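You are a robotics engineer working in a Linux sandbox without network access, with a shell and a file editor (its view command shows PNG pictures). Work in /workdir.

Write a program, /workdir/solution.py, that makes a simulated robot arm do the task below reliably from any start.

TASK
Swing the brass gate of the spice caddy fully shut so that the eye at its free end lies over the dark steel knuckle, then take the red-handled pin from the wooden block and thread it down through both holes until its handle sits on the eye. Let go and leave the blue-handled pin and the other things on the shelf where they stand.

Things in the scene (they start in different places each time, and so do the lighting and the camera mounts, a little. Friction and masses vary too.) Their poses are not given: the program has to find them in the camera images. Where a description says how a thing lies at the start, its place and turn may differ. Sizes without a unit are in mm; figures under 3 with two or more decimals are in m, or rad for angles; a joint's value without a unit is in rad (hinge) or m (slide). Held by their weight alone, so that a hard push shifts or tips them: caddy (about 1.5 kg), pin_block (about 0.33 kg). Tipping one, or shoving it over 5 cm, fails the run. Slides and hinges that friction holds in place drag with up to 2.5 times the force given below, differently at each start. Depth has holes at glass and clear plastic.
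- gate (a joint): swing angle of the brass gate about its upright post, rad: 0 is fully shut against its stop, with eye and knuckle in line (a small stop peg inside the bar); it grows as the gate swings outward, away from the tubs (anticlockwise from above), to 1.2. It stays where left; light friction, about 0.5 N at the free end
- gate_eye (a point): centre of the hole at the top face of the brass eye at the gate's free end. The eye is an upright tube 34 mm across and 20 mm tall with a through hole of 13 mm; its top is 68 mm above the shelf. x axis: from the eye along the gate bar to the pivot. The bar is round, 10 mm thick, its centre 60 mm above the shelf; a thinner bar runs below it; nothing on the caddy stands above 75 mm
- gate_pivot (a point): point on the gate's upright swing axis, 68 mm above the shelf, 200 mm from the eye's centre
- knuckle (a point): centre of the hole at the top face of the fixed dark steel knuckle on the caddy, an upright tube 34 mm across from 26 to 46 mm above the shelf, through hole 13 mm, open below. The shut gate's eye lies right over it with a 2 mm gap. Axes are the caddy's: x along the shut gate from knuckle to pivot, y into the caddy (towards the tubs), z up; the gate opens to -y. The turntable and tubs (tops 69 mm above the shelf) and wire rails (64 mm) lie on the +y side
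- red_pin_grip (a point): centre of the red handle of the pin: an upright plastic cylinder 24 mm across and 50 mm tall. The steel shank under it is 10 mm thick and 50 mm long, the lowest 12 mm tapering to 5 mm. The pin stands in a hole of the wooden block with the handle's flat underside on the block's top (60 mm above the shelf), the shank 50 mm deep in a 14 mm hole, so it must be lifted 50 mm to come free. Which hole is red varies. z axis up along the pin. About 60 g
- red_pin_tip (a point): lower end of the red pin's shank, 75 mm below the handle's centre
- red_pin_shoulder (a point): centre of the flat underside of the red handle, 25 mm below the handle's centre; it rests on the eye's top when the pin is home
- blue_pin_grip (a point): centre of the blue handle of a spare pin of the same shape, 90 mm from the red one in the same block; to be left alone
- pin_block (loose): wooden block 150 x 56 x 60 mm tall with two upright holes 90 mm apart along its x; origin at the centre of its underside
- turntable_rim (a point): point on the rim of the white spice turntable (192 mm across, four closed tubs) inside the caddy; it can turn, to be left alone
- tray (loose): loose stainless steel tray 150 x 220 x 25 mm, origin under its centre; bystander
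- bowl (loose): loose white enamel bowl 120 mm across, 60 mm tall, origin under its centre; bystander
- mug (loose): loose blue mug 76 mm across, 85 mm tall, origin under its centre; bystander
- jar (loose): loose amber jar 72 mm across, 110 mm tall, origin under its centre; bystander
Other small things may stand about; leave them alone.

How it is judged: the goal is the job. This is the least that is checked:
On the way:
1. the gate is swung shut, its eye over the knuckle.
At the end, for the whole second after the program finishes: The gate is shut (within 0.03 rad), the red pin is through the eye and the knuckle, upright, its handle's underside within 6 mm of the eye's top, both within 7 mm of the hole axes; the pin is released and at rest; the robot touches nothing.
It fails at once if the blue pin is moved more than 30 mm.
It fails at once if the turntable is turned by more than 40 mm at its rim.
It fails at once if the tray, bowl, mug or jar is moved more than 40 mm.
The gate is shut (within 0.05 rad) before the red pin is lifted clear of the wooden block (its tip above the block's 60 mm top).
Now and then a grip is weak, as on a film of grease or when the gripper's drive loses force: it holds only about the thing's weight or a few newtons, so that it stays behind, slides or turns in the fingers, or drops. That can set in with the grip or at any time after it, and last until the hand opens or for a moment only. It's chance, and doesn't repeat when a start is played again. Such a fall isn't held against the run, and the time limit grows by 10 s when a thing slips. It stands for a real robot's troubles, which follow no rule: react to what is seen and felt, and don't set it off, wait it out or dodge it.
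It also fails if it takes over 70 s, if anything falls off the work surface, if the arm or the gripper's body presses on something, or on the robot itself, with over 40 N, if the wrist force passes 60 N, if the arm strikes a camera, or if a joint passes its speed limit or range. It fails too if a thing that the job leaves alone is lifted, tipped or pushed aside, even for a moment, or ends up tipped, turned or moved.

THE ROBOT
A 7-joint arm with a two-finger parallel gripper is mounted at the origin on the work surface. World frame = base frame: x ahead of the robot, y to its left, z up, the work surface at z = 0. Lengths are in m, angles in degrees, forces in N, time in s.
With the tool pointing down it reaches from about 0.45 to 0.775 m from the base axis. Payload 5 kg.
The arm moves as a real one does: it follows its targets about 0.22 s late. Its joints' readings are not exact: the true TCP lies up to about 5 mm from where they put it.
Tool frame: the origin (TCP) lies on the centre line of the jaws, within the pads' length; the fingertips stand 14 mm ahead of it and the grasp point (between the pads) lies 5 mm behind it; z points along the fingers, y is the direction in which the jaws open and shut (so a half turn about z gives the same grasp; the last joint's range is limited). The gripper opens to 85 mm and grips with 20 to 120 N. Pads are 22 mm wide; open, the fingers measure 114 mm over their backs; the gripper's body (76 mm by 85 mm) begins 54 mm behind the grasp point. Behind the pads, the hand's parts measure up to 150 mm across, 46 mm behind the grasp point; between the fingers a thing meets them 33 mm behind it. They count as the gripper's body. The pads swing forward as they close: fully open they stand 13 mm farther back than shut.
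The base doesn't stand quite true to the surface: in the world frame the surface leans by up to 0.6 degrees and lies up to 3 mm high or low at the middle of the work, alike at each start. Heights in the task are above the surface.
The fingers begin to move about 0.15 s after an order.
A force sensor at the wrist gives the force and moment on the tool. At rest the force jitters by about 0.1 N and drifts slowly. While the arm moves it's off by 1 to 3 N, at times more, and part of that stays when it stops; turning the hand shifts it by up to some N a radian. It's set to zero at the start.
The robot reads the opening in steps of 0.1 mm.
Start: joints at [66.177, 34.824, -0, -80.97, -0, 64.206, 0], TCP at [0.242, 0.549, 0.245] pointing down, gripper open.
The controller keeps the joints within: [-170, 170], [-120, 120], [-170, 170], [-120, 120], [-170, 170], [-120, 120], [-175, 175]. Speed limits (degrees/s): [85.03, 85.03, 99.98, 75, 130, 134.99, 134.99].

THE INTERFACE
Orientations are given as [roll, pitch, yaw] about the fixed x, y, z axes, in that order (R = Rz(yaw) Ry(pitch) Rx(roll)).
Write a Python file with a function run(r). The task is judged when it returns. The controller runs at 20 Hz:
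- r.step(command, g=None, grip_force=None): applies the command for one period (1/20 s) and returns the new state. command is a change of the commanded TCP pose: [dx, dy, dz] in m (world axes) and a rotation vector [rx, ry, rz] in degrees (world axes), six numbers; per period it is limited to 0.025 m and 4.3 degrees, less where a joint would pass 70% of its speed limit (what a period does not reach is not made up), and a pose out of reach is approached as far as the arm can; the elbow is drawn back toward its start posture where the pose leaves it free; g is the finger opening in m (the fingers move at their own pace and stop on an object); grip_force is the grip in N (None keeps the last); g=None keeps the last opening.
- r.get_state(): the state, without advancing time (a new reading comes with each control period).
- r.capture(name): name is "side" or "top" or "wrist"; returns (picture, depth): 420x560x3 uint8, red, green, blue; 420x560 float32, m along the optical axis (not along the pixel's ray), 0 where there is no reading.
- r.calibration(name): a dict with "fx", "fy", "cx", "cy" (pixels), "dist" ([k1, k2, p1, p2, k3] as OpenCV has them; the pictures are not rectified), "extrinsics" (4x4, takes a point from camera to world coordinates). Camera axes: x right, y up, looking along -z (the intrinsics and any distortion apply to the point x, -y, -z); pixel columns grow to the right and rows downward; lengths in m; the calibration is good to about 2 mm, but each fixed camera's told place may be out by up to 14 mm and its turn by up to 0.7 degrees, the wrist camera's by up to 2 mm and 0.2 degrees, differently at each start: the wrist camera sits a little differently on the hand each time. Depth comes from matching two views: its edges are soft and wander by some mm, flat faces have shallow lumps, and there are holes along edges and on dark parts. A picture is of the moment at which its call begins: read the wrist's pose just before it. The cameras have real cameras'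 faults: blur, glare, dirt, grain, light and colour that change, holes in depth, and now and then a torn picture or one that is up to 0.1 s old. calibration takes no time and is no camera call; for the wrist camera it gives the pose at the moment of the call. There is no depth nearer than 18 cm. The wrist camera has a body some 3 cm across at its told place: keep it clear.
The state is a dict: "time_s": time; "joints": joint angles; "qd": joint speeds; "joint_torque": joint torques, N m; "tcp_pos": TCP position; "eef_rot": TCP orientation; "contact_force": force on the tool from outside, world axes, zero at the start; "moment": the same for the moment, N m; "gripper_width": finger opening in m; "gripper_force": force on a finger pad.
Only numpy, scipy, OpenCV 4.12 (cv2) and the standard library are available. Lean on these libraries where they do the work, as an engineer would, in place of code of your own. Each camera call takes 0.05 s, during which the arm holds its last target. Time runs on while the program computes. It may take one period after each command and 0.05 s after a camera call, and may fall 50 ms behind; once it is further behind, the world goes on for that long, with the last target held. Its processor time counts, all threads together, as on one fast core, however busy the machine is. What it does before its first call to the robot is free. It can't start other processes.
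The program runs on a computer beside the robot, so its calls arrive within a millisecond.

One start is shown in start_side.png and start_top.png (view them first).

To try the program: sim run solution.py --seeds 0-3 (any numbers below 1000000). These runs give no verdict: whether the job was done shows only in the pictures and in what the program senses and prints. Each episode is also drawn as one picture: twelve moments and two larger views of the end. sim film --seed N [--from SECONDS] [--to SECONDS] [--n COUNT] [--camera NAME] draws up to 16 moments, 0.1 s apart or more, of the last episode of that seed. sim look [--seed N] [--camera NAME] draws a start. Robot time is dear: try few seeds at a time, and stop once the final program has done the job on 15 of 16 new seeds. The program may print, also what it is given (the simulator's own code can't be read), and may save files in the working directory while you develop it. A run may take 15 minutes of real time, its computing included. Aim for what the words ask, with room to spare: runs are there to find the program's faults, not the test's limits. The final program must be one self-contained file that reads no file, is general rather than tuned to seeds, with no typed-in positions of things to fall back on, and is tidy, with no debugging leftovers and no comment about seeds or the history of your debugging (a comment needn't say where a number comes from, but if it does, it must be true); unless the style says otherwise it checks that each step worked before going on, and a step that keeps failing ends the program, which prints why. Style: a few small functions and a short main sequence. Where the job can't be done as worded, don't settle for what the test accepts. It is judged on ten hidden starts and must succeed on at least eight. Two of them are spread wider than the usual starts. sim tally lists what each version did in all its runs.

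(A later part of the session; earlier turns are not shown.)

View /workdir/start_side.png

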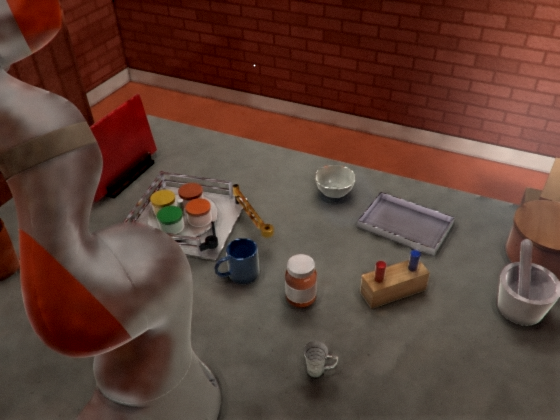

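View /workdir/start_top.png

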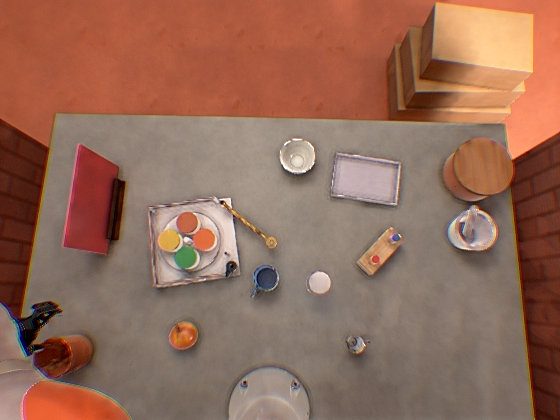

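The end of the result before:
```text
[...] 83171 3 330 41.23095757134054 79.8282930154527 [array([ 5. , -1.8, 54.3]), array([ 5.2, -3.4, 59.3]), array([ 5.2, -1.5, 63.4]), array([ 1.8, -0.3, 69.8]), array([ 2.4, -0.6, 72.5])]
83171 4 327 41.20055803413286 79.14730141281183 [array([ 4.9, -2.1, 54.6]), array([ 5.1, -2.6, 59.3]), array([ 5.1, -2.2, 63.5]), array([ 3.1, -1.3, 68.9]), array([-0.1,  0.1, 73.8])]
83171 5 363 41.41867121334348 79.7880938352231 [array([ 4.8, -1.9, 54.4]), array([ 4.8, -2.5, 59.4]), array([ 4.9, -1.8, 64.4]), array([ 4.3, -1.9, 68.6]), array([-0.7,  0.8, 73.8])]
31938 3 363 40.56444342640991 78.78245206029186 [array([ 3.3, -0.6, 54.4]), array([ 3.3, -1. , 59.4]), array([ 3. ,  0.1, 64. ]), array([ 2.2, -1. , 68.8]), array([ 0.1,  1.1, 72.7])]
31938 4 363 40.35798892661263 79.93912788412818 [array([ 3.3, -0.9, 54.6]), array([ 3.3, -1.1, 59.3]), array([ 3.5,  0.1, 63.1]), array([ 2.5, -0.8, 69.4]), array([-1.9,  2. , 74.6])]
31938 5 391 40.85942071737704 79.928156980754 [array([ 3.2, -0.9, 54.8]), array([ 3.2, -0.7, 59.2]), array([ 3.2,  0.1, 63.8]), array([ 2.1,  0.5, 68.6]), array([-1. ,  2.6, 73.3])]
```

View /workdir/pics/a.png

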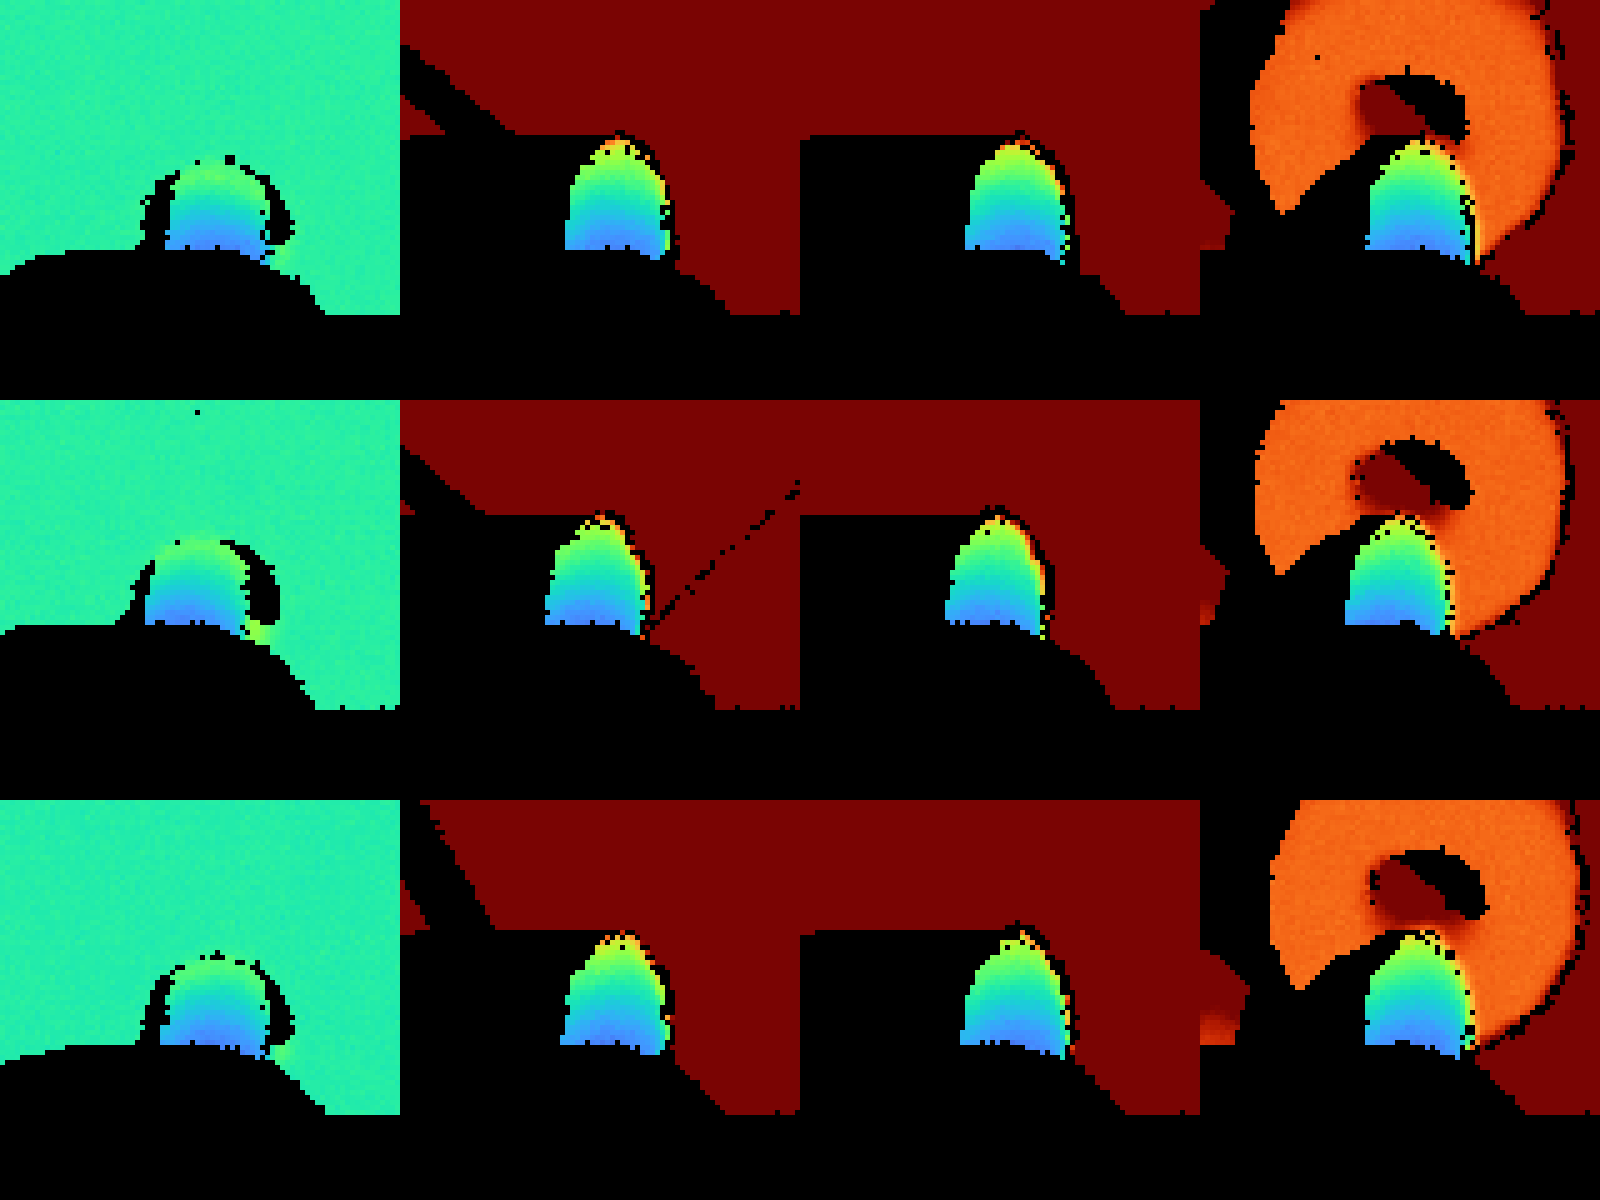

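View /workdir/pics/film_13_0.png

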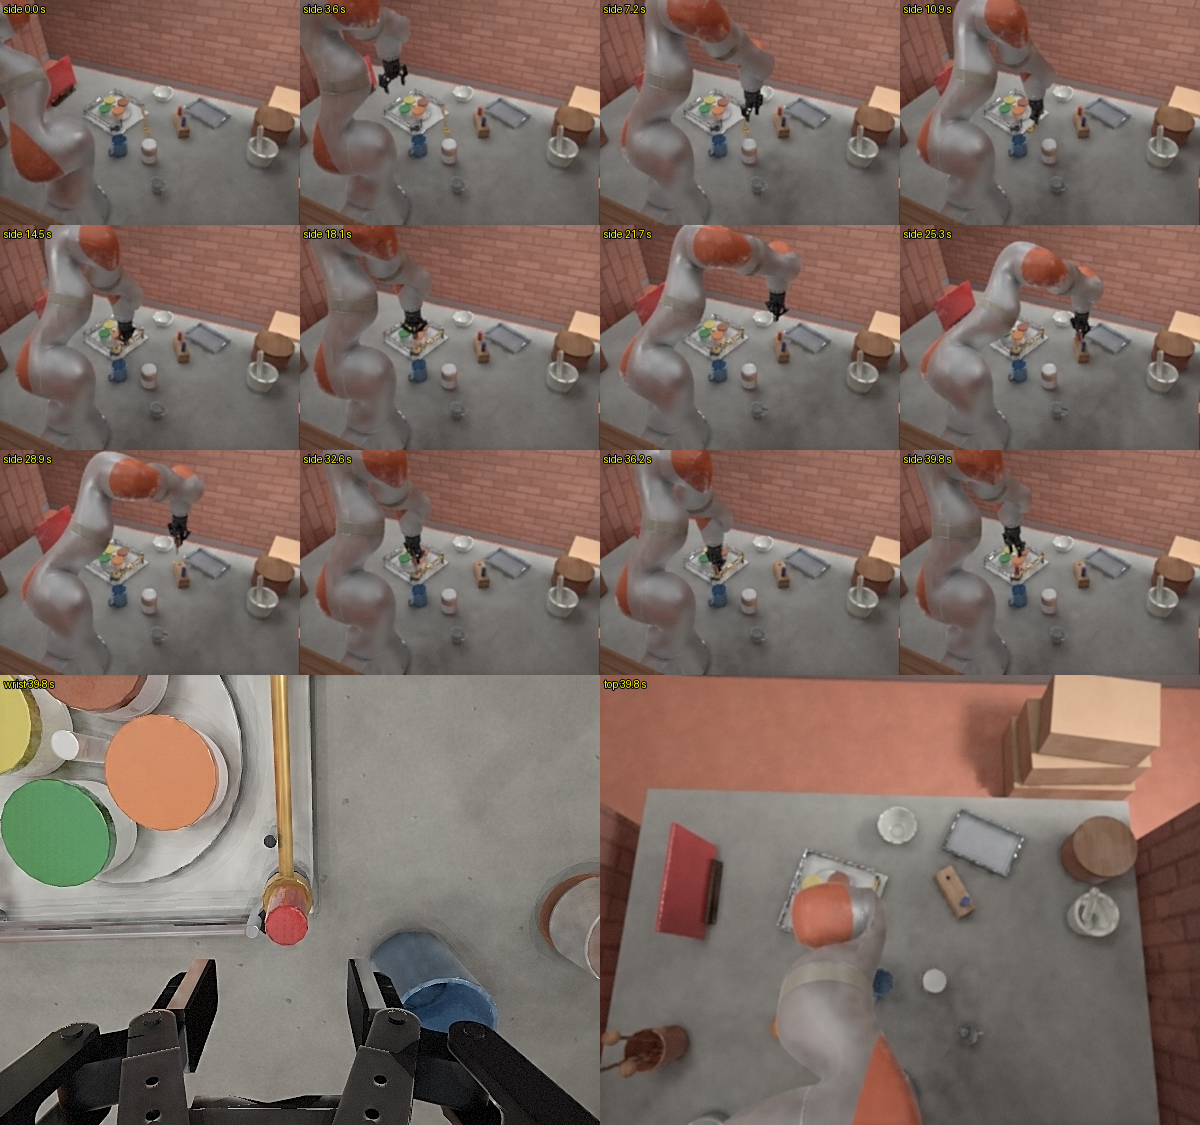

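```bash
cd /workdir; cat > solution.py <<'E'
"""Swing the spice caddy's gate shut and lock it with the red-handled pin.

The top camera finds things roughly, the wrist camera measures them, and the wrist
force ends each contact. Units are m, rad, N and s.
"""
import cv2
import numpy as np
from numpy.linalg import norm
from scipy.optimize import least_squares
from scipy.spatial import KDTree
from scipy.spatial.transform import Rotation

cv2.setNumThreads(1)

GATE_LEN, EYE_TOP, KNUCKLE_TOP, BAR_Z, BAR_R = 0.200, 0.068, 0.046, 0.060, 0.005
TUBE_R, HOLE_R, BLOCK_TOP = 0.017, 0.0065, 0.060
HANDLE_R, HANDLE_LEN, SHANK_R, SHANK_LEN = 0.012, 0.050, 0.005, 0.050
GRIP_TO_TIP = HANDLE_LEN / 2 + SHANK_LEN
# Level round faces: name, height above the shelf, radii of the rims.
EYE = "the gate's eye", EYE_TOP, (TUBE_R, HOLE_R)
KNUCKLE = "the knuckle", KNUCKLE_TOP, (TUBE_R, HOLE_R)
PIN_IN_BLOCK = "the pin in the block", BLOCK_TOP + HANDLE_LEN, (HANDLE_R,)
PIN_HOME = "the pin seated on the eye", EYE_TOP + HANDLE_LEN, (HANDLE_R,)

DT, TRIES = 0.05, 3
MIN_REACH, PAD_HALF = 0.44, 0.011
PUSH_RADIUS = 0.14  # where the fingers meet the bar, from the pivot
TRAVEL_Z = 0.215  # TCP height at which the held pin clears the jar and the blue pin
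GRIP_FORCE = 20  # light, so that a blocked pin gives way in the fingers
UP = np.array([0.0, 0.0, 1.0])


class Missed(Exception):
    """A step did not work."""


class Stuck(Exception):
    """There is no safe way to go on."""


def heading(angle):
    return np.array([np.cos(angle), np.sin(angle), 0.0])


def bearing(v):
    return np.arctan2(v[..., 1], v[..., 0])


def wrap(angle):
    return (angle + np.pi) % (2 * np.pi) - np.pi


def flat(v):
    """Horizontal length."""
    return norm(v[..., :2], axis=-1)


def at_height(p, z):
    return np.r_[p[:2], z]


def hand(yaw, pitch=0.0):
    """The tool pointing down with its x axis at yaw, then pitched about the jaws' axis."""
    return Rotation.from_euler("ZXY", [yaw, np.pi, pitch])


def ease(seconds):
    """Smooth progress from 0 to 1, one value per control period."""
    return (1 - np.cos(np.linspace(0, np.pi, int(seconds / DT) + 2)[1:])) / 2


# ---------------------------------------------------------------- seeing

class View:
    """Median of a few frames, undistorted, with world points and heights above the shelf."""

    def __init__(self, r, name, frames, mount_error=0.0):
        cal = r.calibration(name)
        shots = [r.capture(name) for _ in range(frames)]
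        rgb, depth = (np.sort(np.float32(s), axis=0)[frames // 2] for s in zip(*shots))
        pose = np.array(cal["extrinsics"])
        self.R, self.origin = pose[:3, :3] * [1, -1, -1], pose[:3, 3] - mount_error
        self.K = np.array([[cal["fx"], 0, cal["cx"]], [0, cal["fy"], cal["cy"]], [0, 0, 1]])
        maps = cv2.initUndistortRectifyMap(self.K, np.array(cal["dist"]), None, self.K, depth.shape[::-1], cv2.CV_32FC1)
        self.rgb = cv2.remap(rgb, *maps, cv2.INTER_LINEAR)
        depth = cv2.remap(depth, *maps, cv2.INTER_NEAREST)
        depth[depth == 0] = np.nan
        v, u = np.indices(depth.shape)
        self.points = np.dstack([u * depth, v * depth, depth]) @ (self.R @ np.linalg.inv(self.K)).T + self.origin
        some, self.plane = self.points[::5, ::5], np.zeros(3)
        for band in (0.04, 0.015, 0.008, 0.004, 0.003, 0.002):
            p = some[np.abs(some[..., 2] - self.shelf(some)) < band]
            self.plane = np.linalg.lstsq(np.c_[p[:, :2], np.ones(len(p))], p[:, 2], rcond=None)[0]
        self.height = self.points[..., 2] - self.shelf(self.points)

    def shelf(self, p):
        return p[..., :2] @ self.plane[:2] + self.plane[2]

    def grid(self, centre, half, cell, height):
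        """Square of world points at a height above the shelf."""
        a = np.arange(-half, half + cell / 2, cell)
        p = np.dstack(np.meshgrid(centre[0] + a, centre[1] + a, [0.0]))
        p[..., 2] = self.shelf(p) + height
        return p

    def sample(self, image, grid):
        """The image as it falls on a grid of world points."""
        q = (grid - self.origin) @ self.R @ self.K.T
        return cv2.remap(np.float32(image), np.float32(q[..., :2] / q[..., 2:]), None, cv2.INTER_LINEAR)

    def may_be_at(self, height, slack):
        """Pixels near a height, or without depth."""
        return ~(np.abs(self.height - height) > slack)

    def tint(self, colour):
        """How much more "red" or "brass" than the shelf each pixel is, from 0 to 1."""
        r, g, b = cv2.split(self.rgb)
        tint = r - g - np.abs(g - b) if colour == "red" else np.minimum(r, 1.3 * g) - b
        tint /= r + g + b + 30
        return np.clip((tint - np.median(tint[np.abs(self.height) < 0.01])) / 0.12, 0, 1)


def blur(image, cells):
    return cv2.GaussianBlur(image, None, cells)


def contrast(image, inside, outside):
    """Mean under one mask less the mean under another, at every placement."""
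    return cv2.filter2D(image, -1, inside / inside.sum() - outside / outside.sum())


def peak(score, grid):
    return grid[np.unravel_index(score.argmax(), score.shape)]


def find_gate(top, cell=0.003):
    """Rough eye and knuckle: a raised brass bar with a round end, and a dark spot on its arc."""
    grid = top.grid([0.55, 0], 0.45, cell, BAR_Z + BAR_R)
    brass = top.sample(top.tint("brass") * cv2.dilate(np.uint8(top.may_be_at(BAR_Z, 0.03)), None), grid)
    y, x = np.mgrid[-72:73, -72:73] * cell

    def match(angle):
        c, s, _ = heading(angle)
        along = np.clip(x * c + y * s, 0, GATE_LEN - 0.01)
        gap = np.minimum(np.hypot(x - along * c, y - along * s) - BAR_R, np.hypot(x, y) - TUBE_R)
        fit = contrast(brass, gap < 0, (gap > 0.004) & (gap < 0.016))
        return fit.max(), angle, peak(fit, grid)

    score, angle, eye = max(map(match, np.radians(np.arange(0, 360, 2))))
    if score < 0.2:
        raise Stuck("the top camera does not show the gate")
    pivot = eye + GATE_LEN * heading(angle)
    grid = top.grid(pivot, 0.25, cell, KNUCKLE_TOP)
    light = np.log(top.sample(top.rgb.max(axis=2), grid) + 10)
    dark = (blur(light, 10) - blur(light, 3)) * blur(top.sample(top.may_be_at(0.04, 0.02), grid), 3)
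    swing = wrap(angle - bearing(pivot - grid))
    on_arc = (np.abs(flat(pivot - grid) - GATE_LEN) < 0.012) & (swing > 0.1) & (swing < 1.3)
    return eye, peak(np.where(on_arc, dark, -1), grid)


def find_pin(top):
    """Rough top of the red handle: a small, tall red spot with the block's top around it."""
    grid = top.grid([0.5, 0], 0.7, 0.003, BLOCK_TOP + HANDLE_LEN)
    red = top.sample(top.tint("red") * top.may_be_at(BLOCK_TOP + HANDLE_LEN, 0.025), grid)
    block = top.sample(np.abs(top.height - BLOCK_TOP) < 0.012, grid - HANDLE_LEN * UP)
    return peak((blur(red, 2) - 2 * blur(red, 8)) * blur(block, 8), grid)


def find_face(view, face, guess, reach=0.045, cell=0.0005):
    """Centre of a level round face: found in depth, refined on its rims in the picture."""
    name, height, radii = face
    grid = view.grid(guess, reach + 0.025, cell, height)
    y, x = np.mgrid[-46:47, -46:47] * cell
    rho, phi = np.hypot(x, y), np.arctan2(y, x)
    solid = sum(rho < radius for radius in radii) == 1
    level = view.sample(np.abs(view.height - height) < 0.004, grid)
    fit = contrast(level, solid, ~solid & (rho < radii[0] + 0.005)) * (flat(grid - guess) < reach)
    if fit.max() < 0.55:
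        raise Missed(f"cannot see {name}")
    gy, gx = np.gradient(blur(view.sample(view.rgb, grid), 1), axis=(0, 1))
    xx, yy, xy = (gx * gx).sum(2), (gy * gy).sum(2), (gx * gy).sum(2)
    power = xx + yy + 4 * np.median(xx + yy) + 2
    rims = sum(np.exp(-0.5 * ((rho - radius) / cell) ** 2) for radius in radii)
    radial = (cv2.filter2D((xx - yy) / power, -1, rims * np.cos(2 * phi))
              + cv2.filter2D(2 * xy / power, -1, rims * np.sin(2 * phi))) / rims.sum()
    return peak(fit + radial, grid)


def about_axis(points, origin, axis):
    """Distances of points along a line and from it."""
    return (points - origin) @ axis, norm(np.cross(points - origin, axis), axis=-1)


def find_held_pin(arm, view):
    """Tip of the held pin in the tool frame, and its tilt about the jaws' axis."""
    p = arm.rot.inv().apply(view.points[view.height > 0.09] - arm.pos)
    p = p[(np.abs(p[:, 0]) < 0.05) & (np.abs(p[:, 1]) < 0.008) & (p[:, 2] < 0.115)]
    p = p[KDTree(p).query_ball_point(p, 0.002, return_length=True) > 8]
    if len(p) < 50:
        raise Missed("cannot see the pin in the hand")
    end = p[:, 2].max()
    shank = p[np.abs(p[:, 2] - end + 0.026) < 0.015]
    if len(shank) < 30:
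        raise Missed("cannot see enough of the pin's shank")

    def line(q):
        return at_height(q, 0), np.array([np.sin(q[2]), 0, np.cos(q[2])])

    def misfit(q):  # the last term keeps the handle between the pads
        return np.r_[about_axis(shank, *line(q))[1] - SHANK_R, 2 * q[0]]

    x, y, z = np.median(shank, axis=0)
    q = least_squares(misfit, [0, y, np.arctan2(x - SHANK_R, z)], loss="soft_l1", f_scale=0.0005, x_scale="jac").x
    origin, axis = line(q)
    return origin + axis * about_axis(p, origin, axis)[0].max(), q[2]


def find_lying_pin(view, guess):
    """Handle centre of the fallen pin and the direction of its tip."""
    near = (flat(view.points - guess) < 0.12) & (view.height > 0.004)
    red = view.tint("red") * (near & (flat(view.points - guess) < 0.06))
    count, labels, stats, _ = cv2.connectedComponentsWithStats(np.uint8(blur(red, 2) > 0.4 * blur(red, 2).max()))
    blobs = [view.points[(labels == i) & near] for i in range(1, count) if stats[i, cv2.CC_STAT_AREA] > 300]
    if not blobs:
        raise Missed("cannot see the fallen pin")
    handle = min(blobs, key=lambda blob: flat(blob.mean(axis=0) - guess))
    start = handle.mean(axis=0) - 0.8 * HANDLE_R * UP
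    axis, *across = np.linalg.svd(handle - handle.mean(axis=0), full_matrices=False)[2]

    def line(q):
        direction = axis + q[2:] @ across
        return start + q[:2] @ across, direction / norm(direction)

    fit = least_squares(lambda q: about_axis(handle, *line(q))[1] - HANDLE_R, np.zeros(4),
                        loss="soft_l1", f_scale=0.0005, x_scale="jac")
    if np.median(np.abs(fit.fun)) > 0.001:
        raise Missed("the red thing in view is not the pin's handle")
    origin, axis = line(fit.x)
    centre = origin + axis * np.percentile((handle - origin) @ axis, [2, 98]).mean()
    along, off = about_axis(view.points[near], centre, axis)
    shank = along[(off < SHANK_R + 0.002) & (np.abs(np.abs(along) - 0.05) < 0.02)]
    return centre, axis if shank.sum() > 0 else -axis


# ---------------------------------------------------------------- moving

class Arm:
    """Keeps the commanded pose: a TCP position and the (yaw, pitch) of the hand."""

    def __init__(self, r):
        self.r, self.holding, self.mount_error = r, False, np.zeros(3)
        self.read(r.get_state())
        self.target, self.target_rot = self.pos, self.rot
        self.angles = np.array([bearing(self.rot.apply([1, 0, 0])), 0.0])
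        self.park = self.pos + [0.04, 0, 0.05], self.angles

    def read(self, state):
        self.pos, self.force = np.array(state["tcp_pos"]), np.array(state["contact_force"])
        self.rot = Rotation.from_euler("xyz", state["eef_rot"], degrees=True)
        self.width = state["gripper_width"]

    def step(self, pos, angles=None, **grip):
        self.angles = self.angles if angles is None else np.array(angles)
        rot = hand(*self.angles)
        turn = (rot * self.target_rot.inv()).as_rotvec(degrees=True)
        self.read(self.r.step(np.r_[pos - self.target, turn], **grip))
        self.target, self.target_rot = pos, rot
        if self.holding and self.width < HANDLE_R:
            self.holding = False
            raise Missed("the pin is not in the fingers")

    def jaws(self, opening, seconds=0.6):
        self.holding = False
        for _ in range(round(seconds / DT)):
            self.step(self.target, g=opening, grip_force=GRIP_FORCE)

    def grip(self):
        self.jaws(0, 0.8)
        self.holding = True

    def move(self, pos, angles=None, speed=0.3):
        start, first = self.target, self.angles
        turn = np.zeros(2) if angles is None else angles - first
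        for s in ease(max(norm(pos - start) / speed, abs(turn[0]) / 0.95, abs(turn[1]) / 0.55, 0.3)):
            self.step(start + s * (pos - start), first + s * turn)

    def settle(self):
        """Let the arm catch up, and make up any motion that the controller cut short."""
        goal = self.target
        for _ in range(2):
            for i in range(30):
                before = self.pos
                self.step(goal)
                if i > 6 and norm(self.pos - before) < 0.0001:
                    break
            if norm(self.pos - goal) < 0.0005 and (self.rot * self.target_rot.inv()).magnitude() < 0.005:
                return
            self.target, self.target_rot = self.pos, self.rot

    def lower(self, z, speed, rest):
        """Go down to z, yielding sideways; False if something pushes back first."""
        while self.target[2] > z + 1e-6:
            force = self.force - rest
            if force[2] > 4:
                self.step(self.pos + 0.001 * UP)
                return False
            give = np.clip((force - np.clip(force, -0.8, 0.8)) * 1e-4, -2e-4, 2e-4)
            self.step(at_height(self.target + give, max(z, self.target[2] - speed * DT)))
        return True

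    def view(self):
        self.settle()
        return View(self.r, "wrist", 3, self.rot.apply(self.mount_error))

    def look(self, pos, yaw, find):
        """Apply find to the wrist view from pos; shift a little if glare or a depth hole spoils it."""
        for back, aside in ((0.02, 0), (0.04, 0.025), (0.02, -0.025)):
            p = pos - hand(yaw).apply([back, aside, 0])
            self.move(at_height(p * max(1, MIN_REACH / flat(p)), p[2]), (yaw, 0))
            view = self.view()
            try:
                return find(view)
            except Missed as why:
                failure = why
        raise failure

    def measure(self, face, guess, yaw):
        return self.look(at_height(guess, face[1] + 0.1), yaw, lambda view: find_face(view, face, guess))


# ---------------------------------------------------------------- the gate

def pivot_of(eye, knuckle):
    """The point a gate's length from both, about which the eye shuts clockwise."""
    chord = eye - knuckle
    rise = np.sqrt(GATE_LEN ** 2 - flat(chord) ** 2 / 4)
    return at_height((eye + knuckle) / 2 + rise * heading(bearing(chord) + np.pi / 2), eye[2])


def push_gate(arm, pivot, opened, shut, stop_force):
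    """Push the bar along its arc with the closed fingers, then creep until the stop is felt."""
    def pose(angle, gap):
        contact = pivot - PUSH_RADIUS * heading(angle) - 0.006 * UP
        return contact - (BAR_R + PAD_HALF + gap) * heading(angle + np.pi / 2), (angle + np.pi / 2, 0)

    start, angles = pose(opened, 0.012)
    arm.move(start + 0.08 * UP, angles)
    arm.settle()
    arm.move(start, speed=0.12)
    for s in ease(0.4 + abs(opened - shut) / 0.45):
        arm.step(*pose(opened + s * (shut - opened), 0.012 - 0.006 * s))
    drag = []
    for gap in np.arange(0.006, -0.005, -0.00025):
        arm.step(*pose(shut, gap))
        drag.append(-arm.force @ heading(shut + np.pi / 2))
        if len(drag) > 8 and drag[-1] > np.median(drag) + stop_force:
            break
    arm.step(arm.pos)
    arm.move(*pose(shut, 0.012))
    arm.move(arm.target + 0.07 * UP, speed=0.2)


def shut_gate(arm, eye, knuckle):
    """Shut the gate; returns the eye's place and the direction from it to the pivot."""
    yaw = bearing(pivot_of(eye, knuckle) - knuckle) + np.pi / 2
    arm.move(*arm.park)
    arm.jaws(0, DT)
    arm.move(at_height(knuckle, 0.26), (yaw, 0))
    knuckle, eye = arm.measure(KNUCKLE, knuckle, yaw), arm.measure(EYE, eye, yaw)
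    pivot = pivot_of(eye, knuckle)
    shut = bearing(pivot - knuckle)
    for attempt in range(1, TRIES + 1):
        push_gate(arm, pivot, bearing(pivot - eye), shut, 1.3 * attempt)
        eye = arm.measure(EYE, knuckle, yaw)
        if wrap(bearing(pivot - eye) - shut) < 0.009:
            return eye, shut
    raise Stuck("the gate does not shut")


def calibrate_camera(arm, eye, yaw):
    """Find the wrist camera's mounting error from the eye's apparent shift as the hand turns."""
    before = arm.rot.as_matrix()
    again = arm.measure(EYE, eye, yaw)
    arm.mount_error[:2] = np.linalg.solve((before - arm.rot.as_matrix())[:2, :2], (eye - again)[:2])
    return again - arm.rot.apply(arm.mount_error)


# ---------------------------------------------------------------- the pin

def obstacles(top, height, leave_out):
    """Search tree of the places where something stands over height, apart from a masked part."""
    solid = cv2.medianBlur(np.uint8((top.height > height) & ~leave_out), 3)
    return KDTree(top.points[(solid > 0) & np.isfinite(top.height)][:, :2])


def thread(arm, hole, yaw, tip, tilt):
    """Lower the held pin upright into a hole and let go; False, still holding it, if it is blocked."""
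    entry = hole - hand(yaw, -tilt).apply(tip)
    arm.move(at_height(entry, arm.target[2]), (yaw, -tilt))
    arm.move(entry + 0.006 * UP, speed=0.1)
    arm.settle()
    rest = arm.force
    stages = (0.005, 0.008), (SHANK_LEN - 0.006, 0.018), (SHANK_LEN + 0.003, 0.005)
    all(arm.lower(entry[2] - depth, speed, rest) for depth, speed in stages)
    home = entry[2] - arm.pos[2] > 0.03
    if home:
        arm.jaws(0.045)
        arm.move(arm.target - arm.rot.apply([0, 0, 0.05]), speed=0.12)
    arm.move(at_height(arm.target, TRAVEL_Z), speed=0.15)
    return home


def take_from_block(arm, top, guess, eye, yaw):
    """Draw the pin and start it toward the eye, round the tall things on the way."""
    pin = arm.measure(PIN_IN_BLOCK, guess, yaw)
    arm.jaws(0.05, DT)
    arm.move(pin + 0.03 * UP, speed=0.15)
    arm.settle()
    arm.move(pin - HANDLE_LEN / 2 * UP, speed=0.08)
    arm.settle()
    arm.grip()
    arm.move(at_height(pin, TRAVEL_Z), speed=0.1)
    tip, tilt = arm.look(arm.target + 0.02 * heading(yaw), yaw, lambda view: find_held_pin(arm, view))
    if norm(tip - GRIP_TO_TIP * UP) > 0.008 and thread(arm, pin - HANDLE_LEN * UP, yaw, tip, tilt):
        raise Missed("the pin slid in the fingers and was put back")
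    tall = obstacles(top, 0.078, flat(top.points - guess) < 0.03)
    options = [(pin + eye) / 2 + out * heading(bearing(pin + eye)) for out in (0.02, 0.06, 0.1)]
    via = max(options, key=lambda p: tall.query(np.linspace([pin, eye], [p, p])[..., :2])[0].clip(0, 0.08).sum())
    start, via, end = arm.target, at_height(via, TRAVEL_Z), at_height(eye, TRAVEL_Z)
    for s in ease((flat(via - start) + flat(end - via)) / 0.25):
        arm.step(start + s * (end - start) + 4 * s * (1 - s) * (via - (start + end) / 2))


def lock_gate(arm, eye, yaw):
    """Measure eye and held pin in one view, and thread the one through the other."""
    for _ in range(TRIES):
        eye, held = arm.look(at_height(eye, TRAVEL_Z), yaw,
                             lambda view: (find_face(view, EYE, eye), find_held_pin(arm, view)))
        if thread(arm, eye, yaw, *held):
            return
    raise Stuck("the pin does not go through eye and knuckle")


def search_shelf(arm, first, eye):
    """From the top camera: where something red has newly come to lie, and a clear patch of shelf."""
    arm.move(at_height(arm.target, arm.park[0][2]))
    arm.move(*arm.park, speed=0.35)
    top = View(arm.r, "top", 5)
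    grid = top.grid([0.5, 0], 0.7, 0.003, 0)
    new = blur((top.tint("red") - cv2.dilate(first.tint("red"), None)).clip(0) * (np.abs(top.height - 0.05) < 0.07), 2)
    new[np.isnan(top.height)] = 0
    if new.max() < 0.2:
        raise Stuck("the pin fell and is nowhere to be seen")
    pin = peak(new, top.points)
    spots = grid[::4, ::4][np.abs(flat(grid[::4, ::4]) - 0.58) < 0.08]
    room = obstacles(top, 0.015, flat(top.points - pin) < 0.04).query(spots[:, :2])[0]
    return pin, peak(room.clip(0, 0.11) - 0.05 * flat(spots - eye), spots)


def pick_up(arm, guess):
    """Grip the fallen pin from above; returns its tilt in the hand and the shelf's z."""
    if not MIN_REACH - 0.02 < flat(guess) < 0.78:
        raise Stuck("the pin fell out of reach")
    arm.move(at_height(guess, 0.26), (bearing(guess), 0), speed=0.35)
    view, (centre, axis) = arm.look(at_height(guess, 0.17), bearing(guess),
                                    lambda view: (view, find_lying_pin(view, guess)))
    yaw = bearing(centre) + np.clip(wrap(bearing(axis) - bearing(centre)), -2.95, 2.95)
    grasp = centre + 0.006 * UP
    x, y, z = hand(yaw).inv().apply(view.points[view.height > 0.008] - grasp).T
    fingers = (np.abs(x) < 0.013) & (np.abs(np.abs(y) - 0.026) < 0.009) & (z < 0.014)
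    links = (np.abs(x) < 0.022) & (np.abs(y) < np.minimum(0.02 - z, 0.065)) & (z < -0.025)
    if (fingers | links).sum() > 30:
        raise Stuck("the pin fell where the fingers have no room")
    arm.jaws(0.036, DT)
    arm.move(at_height(grasp, arm.target[2]), (yaw, 0))
    arm.move(grasp + 0.03 * UP, speed=0.15)
    arm.settle()
    arm.lower(grasp[2], 0.02, arm.force)
    arm.grip()
    arm.move(at_height(grasp, 0.17), speed=0.15)
    return np.arccos(-axis[2]), view.shelf(centre)


def regrip_aslant(arm, spot, tilt, lean=np.pi / 4):
    """Lay the pin down at spot and grip it with the hand leaning back over the handle; returns tip and tilt."""
    yaw = bearing(spot) + np.pi / 2
    pitch = np.pi / 2 - tilt
    centre = spot + HANDLE_R * UP
    laid = centre - hand(yaw, pitch).apply(0.006 * UP)
    arm.move(at_height(laid, arm.target[2]), (yaw, 0))
    arm.move(laid + 0.01 * UP, (yaw, pitch), speed=0.15)
    arm.settle()
    arm.lower(laid[2] - 0.002, 0.008, arm.force)
    arm.jaws(0.032, 0.4)
    arm.move(centre + 0.012 * UP)
    arm.move(centre + 0.012 * UP, (yaw, lean))
    arm.settle()
    arm.lower(centre[2] + 0.007, 0.008, arm.force)
    arm.grip()
    tip = arm.rot.inv().apply(centre + GRIP_TO_TIP * heading(yaw) - arm.pos)
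    arm.move(at_height(arm.target, TRAVEL_Z), speed=0.2)
    return tip, np.pi / 2 - lean


def lock_with_fallen_pin(arm, top, eye):
    pin, spot = search_shelf(arm, top, eye)
    tilt, shelf = pick_up(arm, pin)
    held = regrip_aslant(arm, at_height(spot, shelf), tilt)
    yaw = bearing(eye) + np.pi / 2
    for shift in (0, 0), (1, 0), (-1, 0), (0, 1), (0, -1):
        if thread(arm, eye + 0.004 * hand(yaw).apply([*shift, 0]), yaw, *held):
            return
    raise Stuck("the picked-up pin does not go through eye and knuckle")


def sees(arm, face, guess, yaw):
    try:
        arm.measure(face, guess, yaw)
    except Missed:
        return False
    return True


def place_pin(arm, top, eye, yaw):
    """Bring the pin home, from the block or from wherever it has fallen."""
    pin, in_block = find_pin(top), True
    for _ in range(TRIES + 1):
        try:
            if in_block:
                take_from_block(arm, top, pin, eye, yaw)
                lock_gate(arm, eye, yaw)
            else:
                lock_with_fallen_pin(arm, top, eye)
        except Missed as why:
            if arm.holding:
                raise
            print(f"Setback: {why}")
            arm.move(at_height(arm.target, TRAVEL_Z))
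        if flat(arm.pos - eye) < 0.07 and sees(arm, PIN_HOME, eye, arm.angles[0]):
            return
        in_block = flat(arm.pos - pin) < 0.07 and sees(arm, PIN_IN_BLOCK, pin, yaw)
    raise Stuck("the pin could not be brought home")


def run(r):
    arm = Arm(r)
    top = View(r, "top", 5)
    try:
        eye, yaw = shut_gate(arm, *find_gate(top))
        eye = calibrate_camera(arm, eye, yaw)
        place_pin(arm, top, eye, yaw)
        print("Done: the gate is shut and the red pin is home.")
    except (Missed, Stuck) as why:
        print(f"Stopped: {why}")
E
cat > trace.txt <<'E'

np.set_printoptions(precision=4,suppress=True,linewidth=170)
_R=[None]
def _tr(f,name):
    def g(*a,**k):
        try: o=f(*a,**k)
        except Exception as e:
            print('%.1f'%_R[0].get_state()['time_s'],name,'RAISED',e);raise
        s=_R[0].get_state()
        print('%.1f'%s['time_s'],name,str(o).replace('array','').replace('np.float64',''),*((s['tcp_pos'],(s['contact_force']-a[3]).round(1),s['joints'].round()) if name=='lower' else ()));return o
    return g
for _n in 'find_face find_held_pin find_lying_pin search_shelf pick_up regrip_aslant thread take_from_block'.split(): globals()[_n]=_tr(globals()[_n],_n)
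Arm.lower=_tr(Arm.lower,'lower')
_run=run
def run(r):
    _R[0]=r;_run(r)
E
cat solution.py trace.txt > p.py; sim run p.py --seeds 3-8
```

```text
seed 3: ran (77.12 s, 0.87 s of it while the program computed)
  peaks (forces smoothed over 0.04 s; joint_speed as a share of its limit): {'wrist_N': 40.32, 'joint_speed': 0.64}
  printed:
    4.3 find_face [0.4576 0.1189 0.0467]
    5.5 find_face [0.4815 0.032  0.0663]
    11.7 find_face [0.4581 0.1189 0.0667]
    14.0 find_face [0.4611 0.1184 0.0666]
    16.3 find_face [ 0.5915 -0.3295  0.107 ]
    21.7 find_held_pin (([-0.0012, -0.    ,  0.0638]), (-0.012123408679304051))
    24.8 lower True [ 0.5919 -0.3295  0.1172] [-0.3  0.1  0.1] [-29.  53.  -0. -69.   1.  58. -32.]
    27.0 lower True [ 0.5919 -0.3295  0.0799] [-0.3  0.3  2.3] [-29.  56.   0. -69.   0.  54. -32.]
    28.4 lower False [ 0.5921 -0.3296  0.0714] [-1.   0.4 13.4] [-29.  57.   0. -69.   0.  53. -32.]
    30.1 thread True
    30.1 take_from_block RAISED the pin slid in the fingers and was put back
    Setback: the pin slid in the fingers and was put back
    31.4 find_face [ 0.5925 -0.33    0.1072]
    32.2 find_face [ 0.5925 -0.33    0.1072]
    37.6 find_held_pin (([-0.0016, -0.0002,  0.0623]), (-0.021432196711231807))
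    40.7 lower True [ 0.5928 -0.3302  0.116 ] [-0.6  0.1  0.1] [-30.  53.   0. -69.   0.  57. -32.]
    42.9 lower True [ 0.5928 -0.3302  0.0788] [-0.3  0.5  2.5] [-30.  56.   0. -70.   0.  54. -32.]
    44.0 lower False [ 0.593  -0.3303  0.0714] [-1.1  0.7 12.7] [-30.  56.   0. -70.   0.  53. -32.]
    45.7 thread True
    45.7 take_from_block RAISED the pin slid in the fingers and was put back
    Setback: the pin slid in the fingers and was put back
    47.0 find_face [ 0.593  -0.3305  0.1072]
    47.9 find_face [ 0.593  -0.3305  0.1072]
    53.3 find_held_pin (([-0.0015, -0.0001,  0.0636]), (-0.013420542297869))
    56.4 lower True [ 0.5935 -0.3305  0.1172] [-0.8  0.2 -0. ] [-29.  53.   0. -69.   0.  58. -32.]
    58.5 lower False [ 0.5937 -0.3306  0.0818] [-5.4  5.  33.9] [-29.  56.   0. -69.   0.  54. -32.]
    60.1 thread True
    60.1 take_from_block RAISED the pin slid in the fingers and was put back
    Setback: the pin slid in the fingers and was put back
    61.4 find_face [ 0.5935 -0.331   0.1072]
    62.3 find_face [ 0.5935 -0.331   0.1072]
    67.7 find_held_pin (([-0.0013, -0.0004,  0.0633]), (-0.014480091193576412))
    70.8 lower True [ 0.5938 -0.3313  0.1169] [-1.   0.6  0.3] [-29.  53.   0. -69.   0.  58. -32.]
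    72.9 lower False [ 0.5939 -0.3314  0.0817] [-5.5  4.3 36.5] [-29.  56.   0. -69.   0.  54. -32.]
    74.5 thread True
    74.5 take_from_block RAISED the pin slid in the fingers and was put back
    Setback: the pin slid in the fingers and was put back
    75.8 find_face [ 0.594  -0.3315  0.1072]
    Stopped: the pin could not be brought home
seed 4: stopped at 70.00 s: out of time (70.0 s, 0.92 s of it while the program computed)
  peaks (forces smoothed over 0.04 s; joint_speed as a share of its limit): {'wrist_N': 37.92, 'joint_speed': 0.61}
  printed:
    4.3 find_face [0.4883 0.0407 0.0421]
    5.6 find_face [ 0.5015 -0.097   0.063 ]
    12.7 find_face [0.4883 0.0412 0.0635]
    14.9 find_face [0.4918 0.0397 0.0633]
    17.3 find_face [ 0.4895 -0.4435  0.1041]
    22.7 find_held_pin (([-0.0015,  0.0003,  0.0631]), (-0.019678037707573287))
    25.9 lower True [ 0.4898 -0.4433  0.1136] [ 0.1 -0.2  0.2] [-42.  51.  -0. -74.   1.  55. -28.]
    28.0 lower False [ 0.4901 -0.4435  0.0788] [-5.5  5.6 38.3] [-42.  54.   0. -74.   1.  51. -28.]
    29.6 thread True
    29.6 take_from_block RAISED the pin slid in the fingers and was put back
    Setback: the pin slid in the fingers and was put back
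    31.0 find_face [ 0.4905 -0.444   0.1043]
    31.8 find_face [ 0.4905 -0.444   0.1043]
    37.4 find_held_pin (([-0.0014,  0.0004,  0.0669]), (-0.016225780855140558))
    40.5 lower True [ 0.4909 -0.4437  0.1176] [-0.3 -0.4  0.2] [-42.  51.   0. -73.   0.  55. -28.]
    42.7 lower True [ 0.4907 -0.4437  0.0803] [-0.6 -0.3  0.6] [-42.  54.   0. -73.   0.  52. -28.]
    42.8 lower False [ 0.4909 -0.4438  0.0791] [-2.6  2.6 24.3] [-42.  54.   0. -73.   0.  52. -28.]
    44.4 thread True
    44.4 take_from_block RAISED the pin slid in the fingers and was put back
    Setback: the pin slid in the fingers and was put back
    45.8 find_face [ 0.491  -0.444   0.1043]
    46.7 find_face [ 0.491  -0.444   0.1043]
    52.2 find_held_pin (([-0.0015,  0.0001,  0.0635]), (-0.01901343639378407))
    55.4 lower True [ 0.4911 -0.4439  0.1142] [-1.1  0.3  0.3] [-42.  51.   0. -73.   0.  55. -28.]
    57.5 lower False [ 0.4913 -0.4443  0.0788] [-3.9  4.7 39.1] [-42.  54.   0. -73.   0.  52. -28.]
    59.2 thread True
    59.2 take_from_block RAISED the pin slid in the fingers and was put back
    Setback: the pin slid in the fingers and was put back
    60.6 find_face [ 0.4915 -0.4445  0.1043]
    61.5 find_face [ 0.4915 -0.4445  0.1043]
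    67.0 find_held_pin (([-0.0018,  0.0003,  0.0631]), (-0.025680646636756274))
seed 5: ran (12.68 s, 0.73 s of it while the program computed)
  peaks (forces smoothed over 0.04 s; joint_speed as a share of its limit): {'wrist_N': 2.61, 'joint_speed': 0.7}
  printed:
    7.2 find_face RAISED cannot see the knuckle
    9.5 find_face RAISED cannot see the knuckle
    11.4 find_face RAISED cannot see the knuckle
    Stopped: cannot see the knuckle
seed 6: stopped at 70.00 s: out of time (70.0 s, 1.35 s of it while the program computed)
  peaks (forces smoothed over 0.04 s; joint_speed as a share of its limit): {'wrist_N': 32.47, 'joint_speed': 0.69}
  printed:
    4.5 find_face [0.4398 0.1471 0.046 ]
    6.0 find_face [ 0.502  -0.0155  0.067 ]
    13.7 find_face [0.4398 0.1471 0.0678]
    15.9 find_face [0.4418 0.1461 0.0677]
    18.8 find_face [ 0.646  -0.2865  0.108 ]
    24.2 find_held_pin (([-0.0019, -0.0001,  0.0644]), (-0.02450114501783648))
    27.3 lower True [ 0.6463 -0.2868  0.1188] [ 0.2 -0.2  0.5] [-24.  56.  -0. -62.   1.  60. -20.]
    29.5 lower False [ 0.6466 -0.2869  0.0829] [-3.6  2.5 24.9] [-24.  59.   0. -63.   0.  57. -19.]
    31.1 thread True
    31.1 take_from_block RAISED the pin slid in the fingers and was put back
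    Setback: the pin slid in the fingers and was put back
    32.4 find_face [ 0.647  -0.287   0.1082]
    33.2 find_face [ 0.647  -0.287   0.1082]
    38.6 find_held_pin (([-0.0017, -0.0003,  0.0652]), (-0.022405196833323357))
    41.7 lower True [ 0.6471 -0.2874  0.1198] [-1.   0.6  0.6] [-24.  56.   0. -62.   0.  61. -19.]
    43.9 lower False [ 0.647  -0.2875  0.083 ] [-4.5  2.6 26.7] [-24.  59.   0. -62.   0.  57. -19.]
    45.5 thread True
    45.5 take_from_block RAISED the pin slid in the fingers and was put back
    Setback: the pin slid in the fingers and was put back
    46.8 find_face [ 0.6475 -0.2875  0.1082]
    47.7 find_face [ 0.647  -0.2875  0.1082]
    53.1 find_held_pin (([-0.0015, -0.0002,  0.0629]), (-0.021137768128464175))
    56.2 lower True [ 0.6469 -0.2878  0.1175] [-1.2  0.6  0.5] [-24.  56.   0. -62.   0.  61. -19.]
    58.3 lower False [ 0.6471 -0.2878  0.0829] [-4.1  3.6 32.9] [-24.  59.   0. -62.   0.  58. -19.]
    59.9 thread True
    59.9 take_from_block RAISED the pin slid in the fingers and was put back
    Setback: the pin slid in the fingers and was put back
    61.2 find_face [ 0.6475 -0.288   0.1082]
    62.1 find_face [ 0.6475 -0.288   0.1082]
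    67.5 find_held_pin (([-0.0018,  0.0001,  0.0641]), (-0.02611464985981499))
seed 7: stopped at 70.00 s: out of time (70.0 s, 0.97 s of it while the program computed)
  peaks (forces smoothed over 0.04 s; joint_speed as a share of its limit): {'wrist_N': 50.75, 'joint_speed': 0.62}
  printed:
    4.7 find_face [0.5234 0.0459 0.0468]
    5.9 find_face [ 0.535  -0.0635  0.0655]
    12.5 find_face [0.5239 0.0454 0.066 ]
    14.7 find_face [0.5274 0.0454 0.0657]
    17.0 find_face [ 0.333  -0.3785  0.1071]
    22.4 find_held_pin (([-0.0011, -0.0001,  0.0639]), (-0.006796633612260519))
    25.5 lower True [ 0.3336 -0.3787  0.1175] [0.4 0.  1. ] [ -48.   35.   -1. -104.    1.   41.  -40.]
    27.7 lower False [ 0.3339 -0.3788  0.0817] [-3.9  7.1 45.1] [ -49.   39.   -0. -104.    1.   37.  -39.]
    29.3 thread True
    29.3 take_from_block RAISED the pin slid in the fingers and was put back
    Setback: the pin slid in the fingers and was put back
    30.6 find_face [ 0.334  -0.3795  0.1073]
    31.4 find_face [ 0.3335 -0.3795  0.1073]
    36.8 find_held_pin (([-0.0006, -0.    ,  0.063 ]), (0.003699422924633341))
    39.9 lower True [ 0.3343 -0.3796  0.1168] [-0.3  0.3  0.3] [ -48.   35.   -0. -103.   -0.   41.  -39.]
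    42.0 lower False [ 0.3344 -0.3796  0.0819] [-8.9 10.3 61. ] [ -48.   39.   -0. -104.   -0.   37.  -39.]
    43.6 thread True
    43.6 take_from_block RAISED the pin slid in the fingers and was put back
    Setback: the pin slid in the fingers and was put back
    44.9 find_face [ 0.334  -0.38    0.1073]
    45.8 find_face [ 0.334  -0.38    0.1073]
    51.2 find_held_pin (([-0.0016, -0.0003,  0.0636]), (-0.021933978500852033))
    54.3 lower True [ 0.3341 -0.3802  0.1174] [-0.6  0.4  0.5] [ -49.   35.    0. -104.    1.   40.  -40.]
    56.4 lower False [ 0.3345 -0.3805  0.0817] [-3.3  9.8 54. ] [ -50.   39.    1. -105.    1.   36.  -40.]
    58.0 thread True
    58.0 take_from_block RAISED the pin slid in the fingers and was put back
    Setback: the pin slid in the fingers and was put back
    59.3 find_face [ 0.3345 -0.381   0.1073]
    60.2 find_face [ 0.3345 -0.381   0.1073]
    65.6 find_held_pin (([-0.0016, -0.0004,  0.0626]), (-0.02233650350539353))
    68.7 lower True [ 0.3346 -0.3812  0.1164] [-0.5  0.9  0.5] [ -50.   35.    0. -104.    1.   40.  -40.]
seed 8: stopped at 70.00 s: out of time (70.0 s, 1.3 s of it while the program computed)
  peaks (forces smoothed over 0.04 s; joint_speed as a share of its limit): {'wrist_N': 47.49, 'joint_speed': 0.65}
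  printed:
    4.5 find_face [0.421  0.0981 0.0484]
    5.8 find_face [ 0.51   -0.0385  0.0667]
    13.4 find_face [0.4205 0.0981 0.0674]
    15.7 find_face [0.424  0.0986 0.0692]
    17.9 find_face [ 0.6015 -0.276   0.1079]
    23.3 find_held_pin (([-0.0013, -0.0003,  0.0649]), (-0.005121285741741674))
    26.4 lower True [ 0.6025 -0.2762  0.1192] [ 0.1 -0.1  0.1] [-24.  51.  -0. -72.   1.  57. -34.]
    28.6 lower False [ 0.6028 -0.2763  0.0826] [-6.   3.  36.4] [-25.  54.  -0. -72.   0.  53. -34.]
    30.2 thread True
    30.2 take_from_block RAISED the pin slid in the fingers and was put back
    Setback: the pin slid in the fingers and was put back
    31.5 find_face [ 0.603  -0.277   0.1081]
    32.3 find_face [ 0.603  -0.277   0.1081]
    37.7 find_held_pin (([-0.0013, -0.0005,  0.0647]), (-0.011831054126246953))
    40.8 lower True [ 0.6035 -0.2773  0.1192] [-0.7  0.3  0.5] [-25.  51.   0. -72.   0.  56. -34.]
    43.0 lower False [ 0.6036 -0.2774  0.0827] [-7.7  5.6 39.8] [-25.  54.   0. -72.   0.  53. -34.]
    44.6 thread True
    44.6 take_from_block RAISED the pin slid in the fingers and was put back
    Setback: the pin slid in the fingers and was put back
    46.0 find_face [ 0.6035 -0.278   0.1081]
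    46.9 find_face [ 0.6035 -0.278   0.1081]
    52.3 find_held_pin (([-0.0014, -0.0003,  0.0641]), (-0.008288940005747158))
    55.4 lower True [ 0.6043 -0.2781  0.1187] [-0.6  0.6  0.3] [-25.  51.   0. -72.   0.  57. -34.]
    57.6 lower False [ 0.6047 -0.2781  0.0825] [-10.    6.   47.4] [-25.  54.   0. -72.   0.  53. -34.]
    59.2 thread True
    59.2 take_from_block RAISED the pin slid in the fingers and was put back
    Setback: the pin slid in the fingers and was put back
    60.5 find_face [ 0.6045 -0.2785  0.1081]
    61.5 find_face [ 0.6045 -0.2785  0.1081]
    66.8 find_held_pin (([-0.0015, -0.0003,  0.0641]), (-0.010305276695918682))
    70.0 lower True [ 0.6051 -0.2786  0.1186] [-0.8  0.4  0.3] [-25.  51.   0. -72.   0.  57. -34.]
seed 3 drawn, picture: /workdir/pics/film_19_3.png
seed 4 drawn, picture: /workdir/pics/film_19_4.png
seed 5 drawn, picture: /workdir/pics/film_19_5.png
seed 6 drawn, picture: /workdir/pics/film_19_6.png
seed 7 drawn, picture: /workdir/pics/film_19_7.png
seed 8 drawn, picture: /workdir/pics/film_19_8.png
6 run
```

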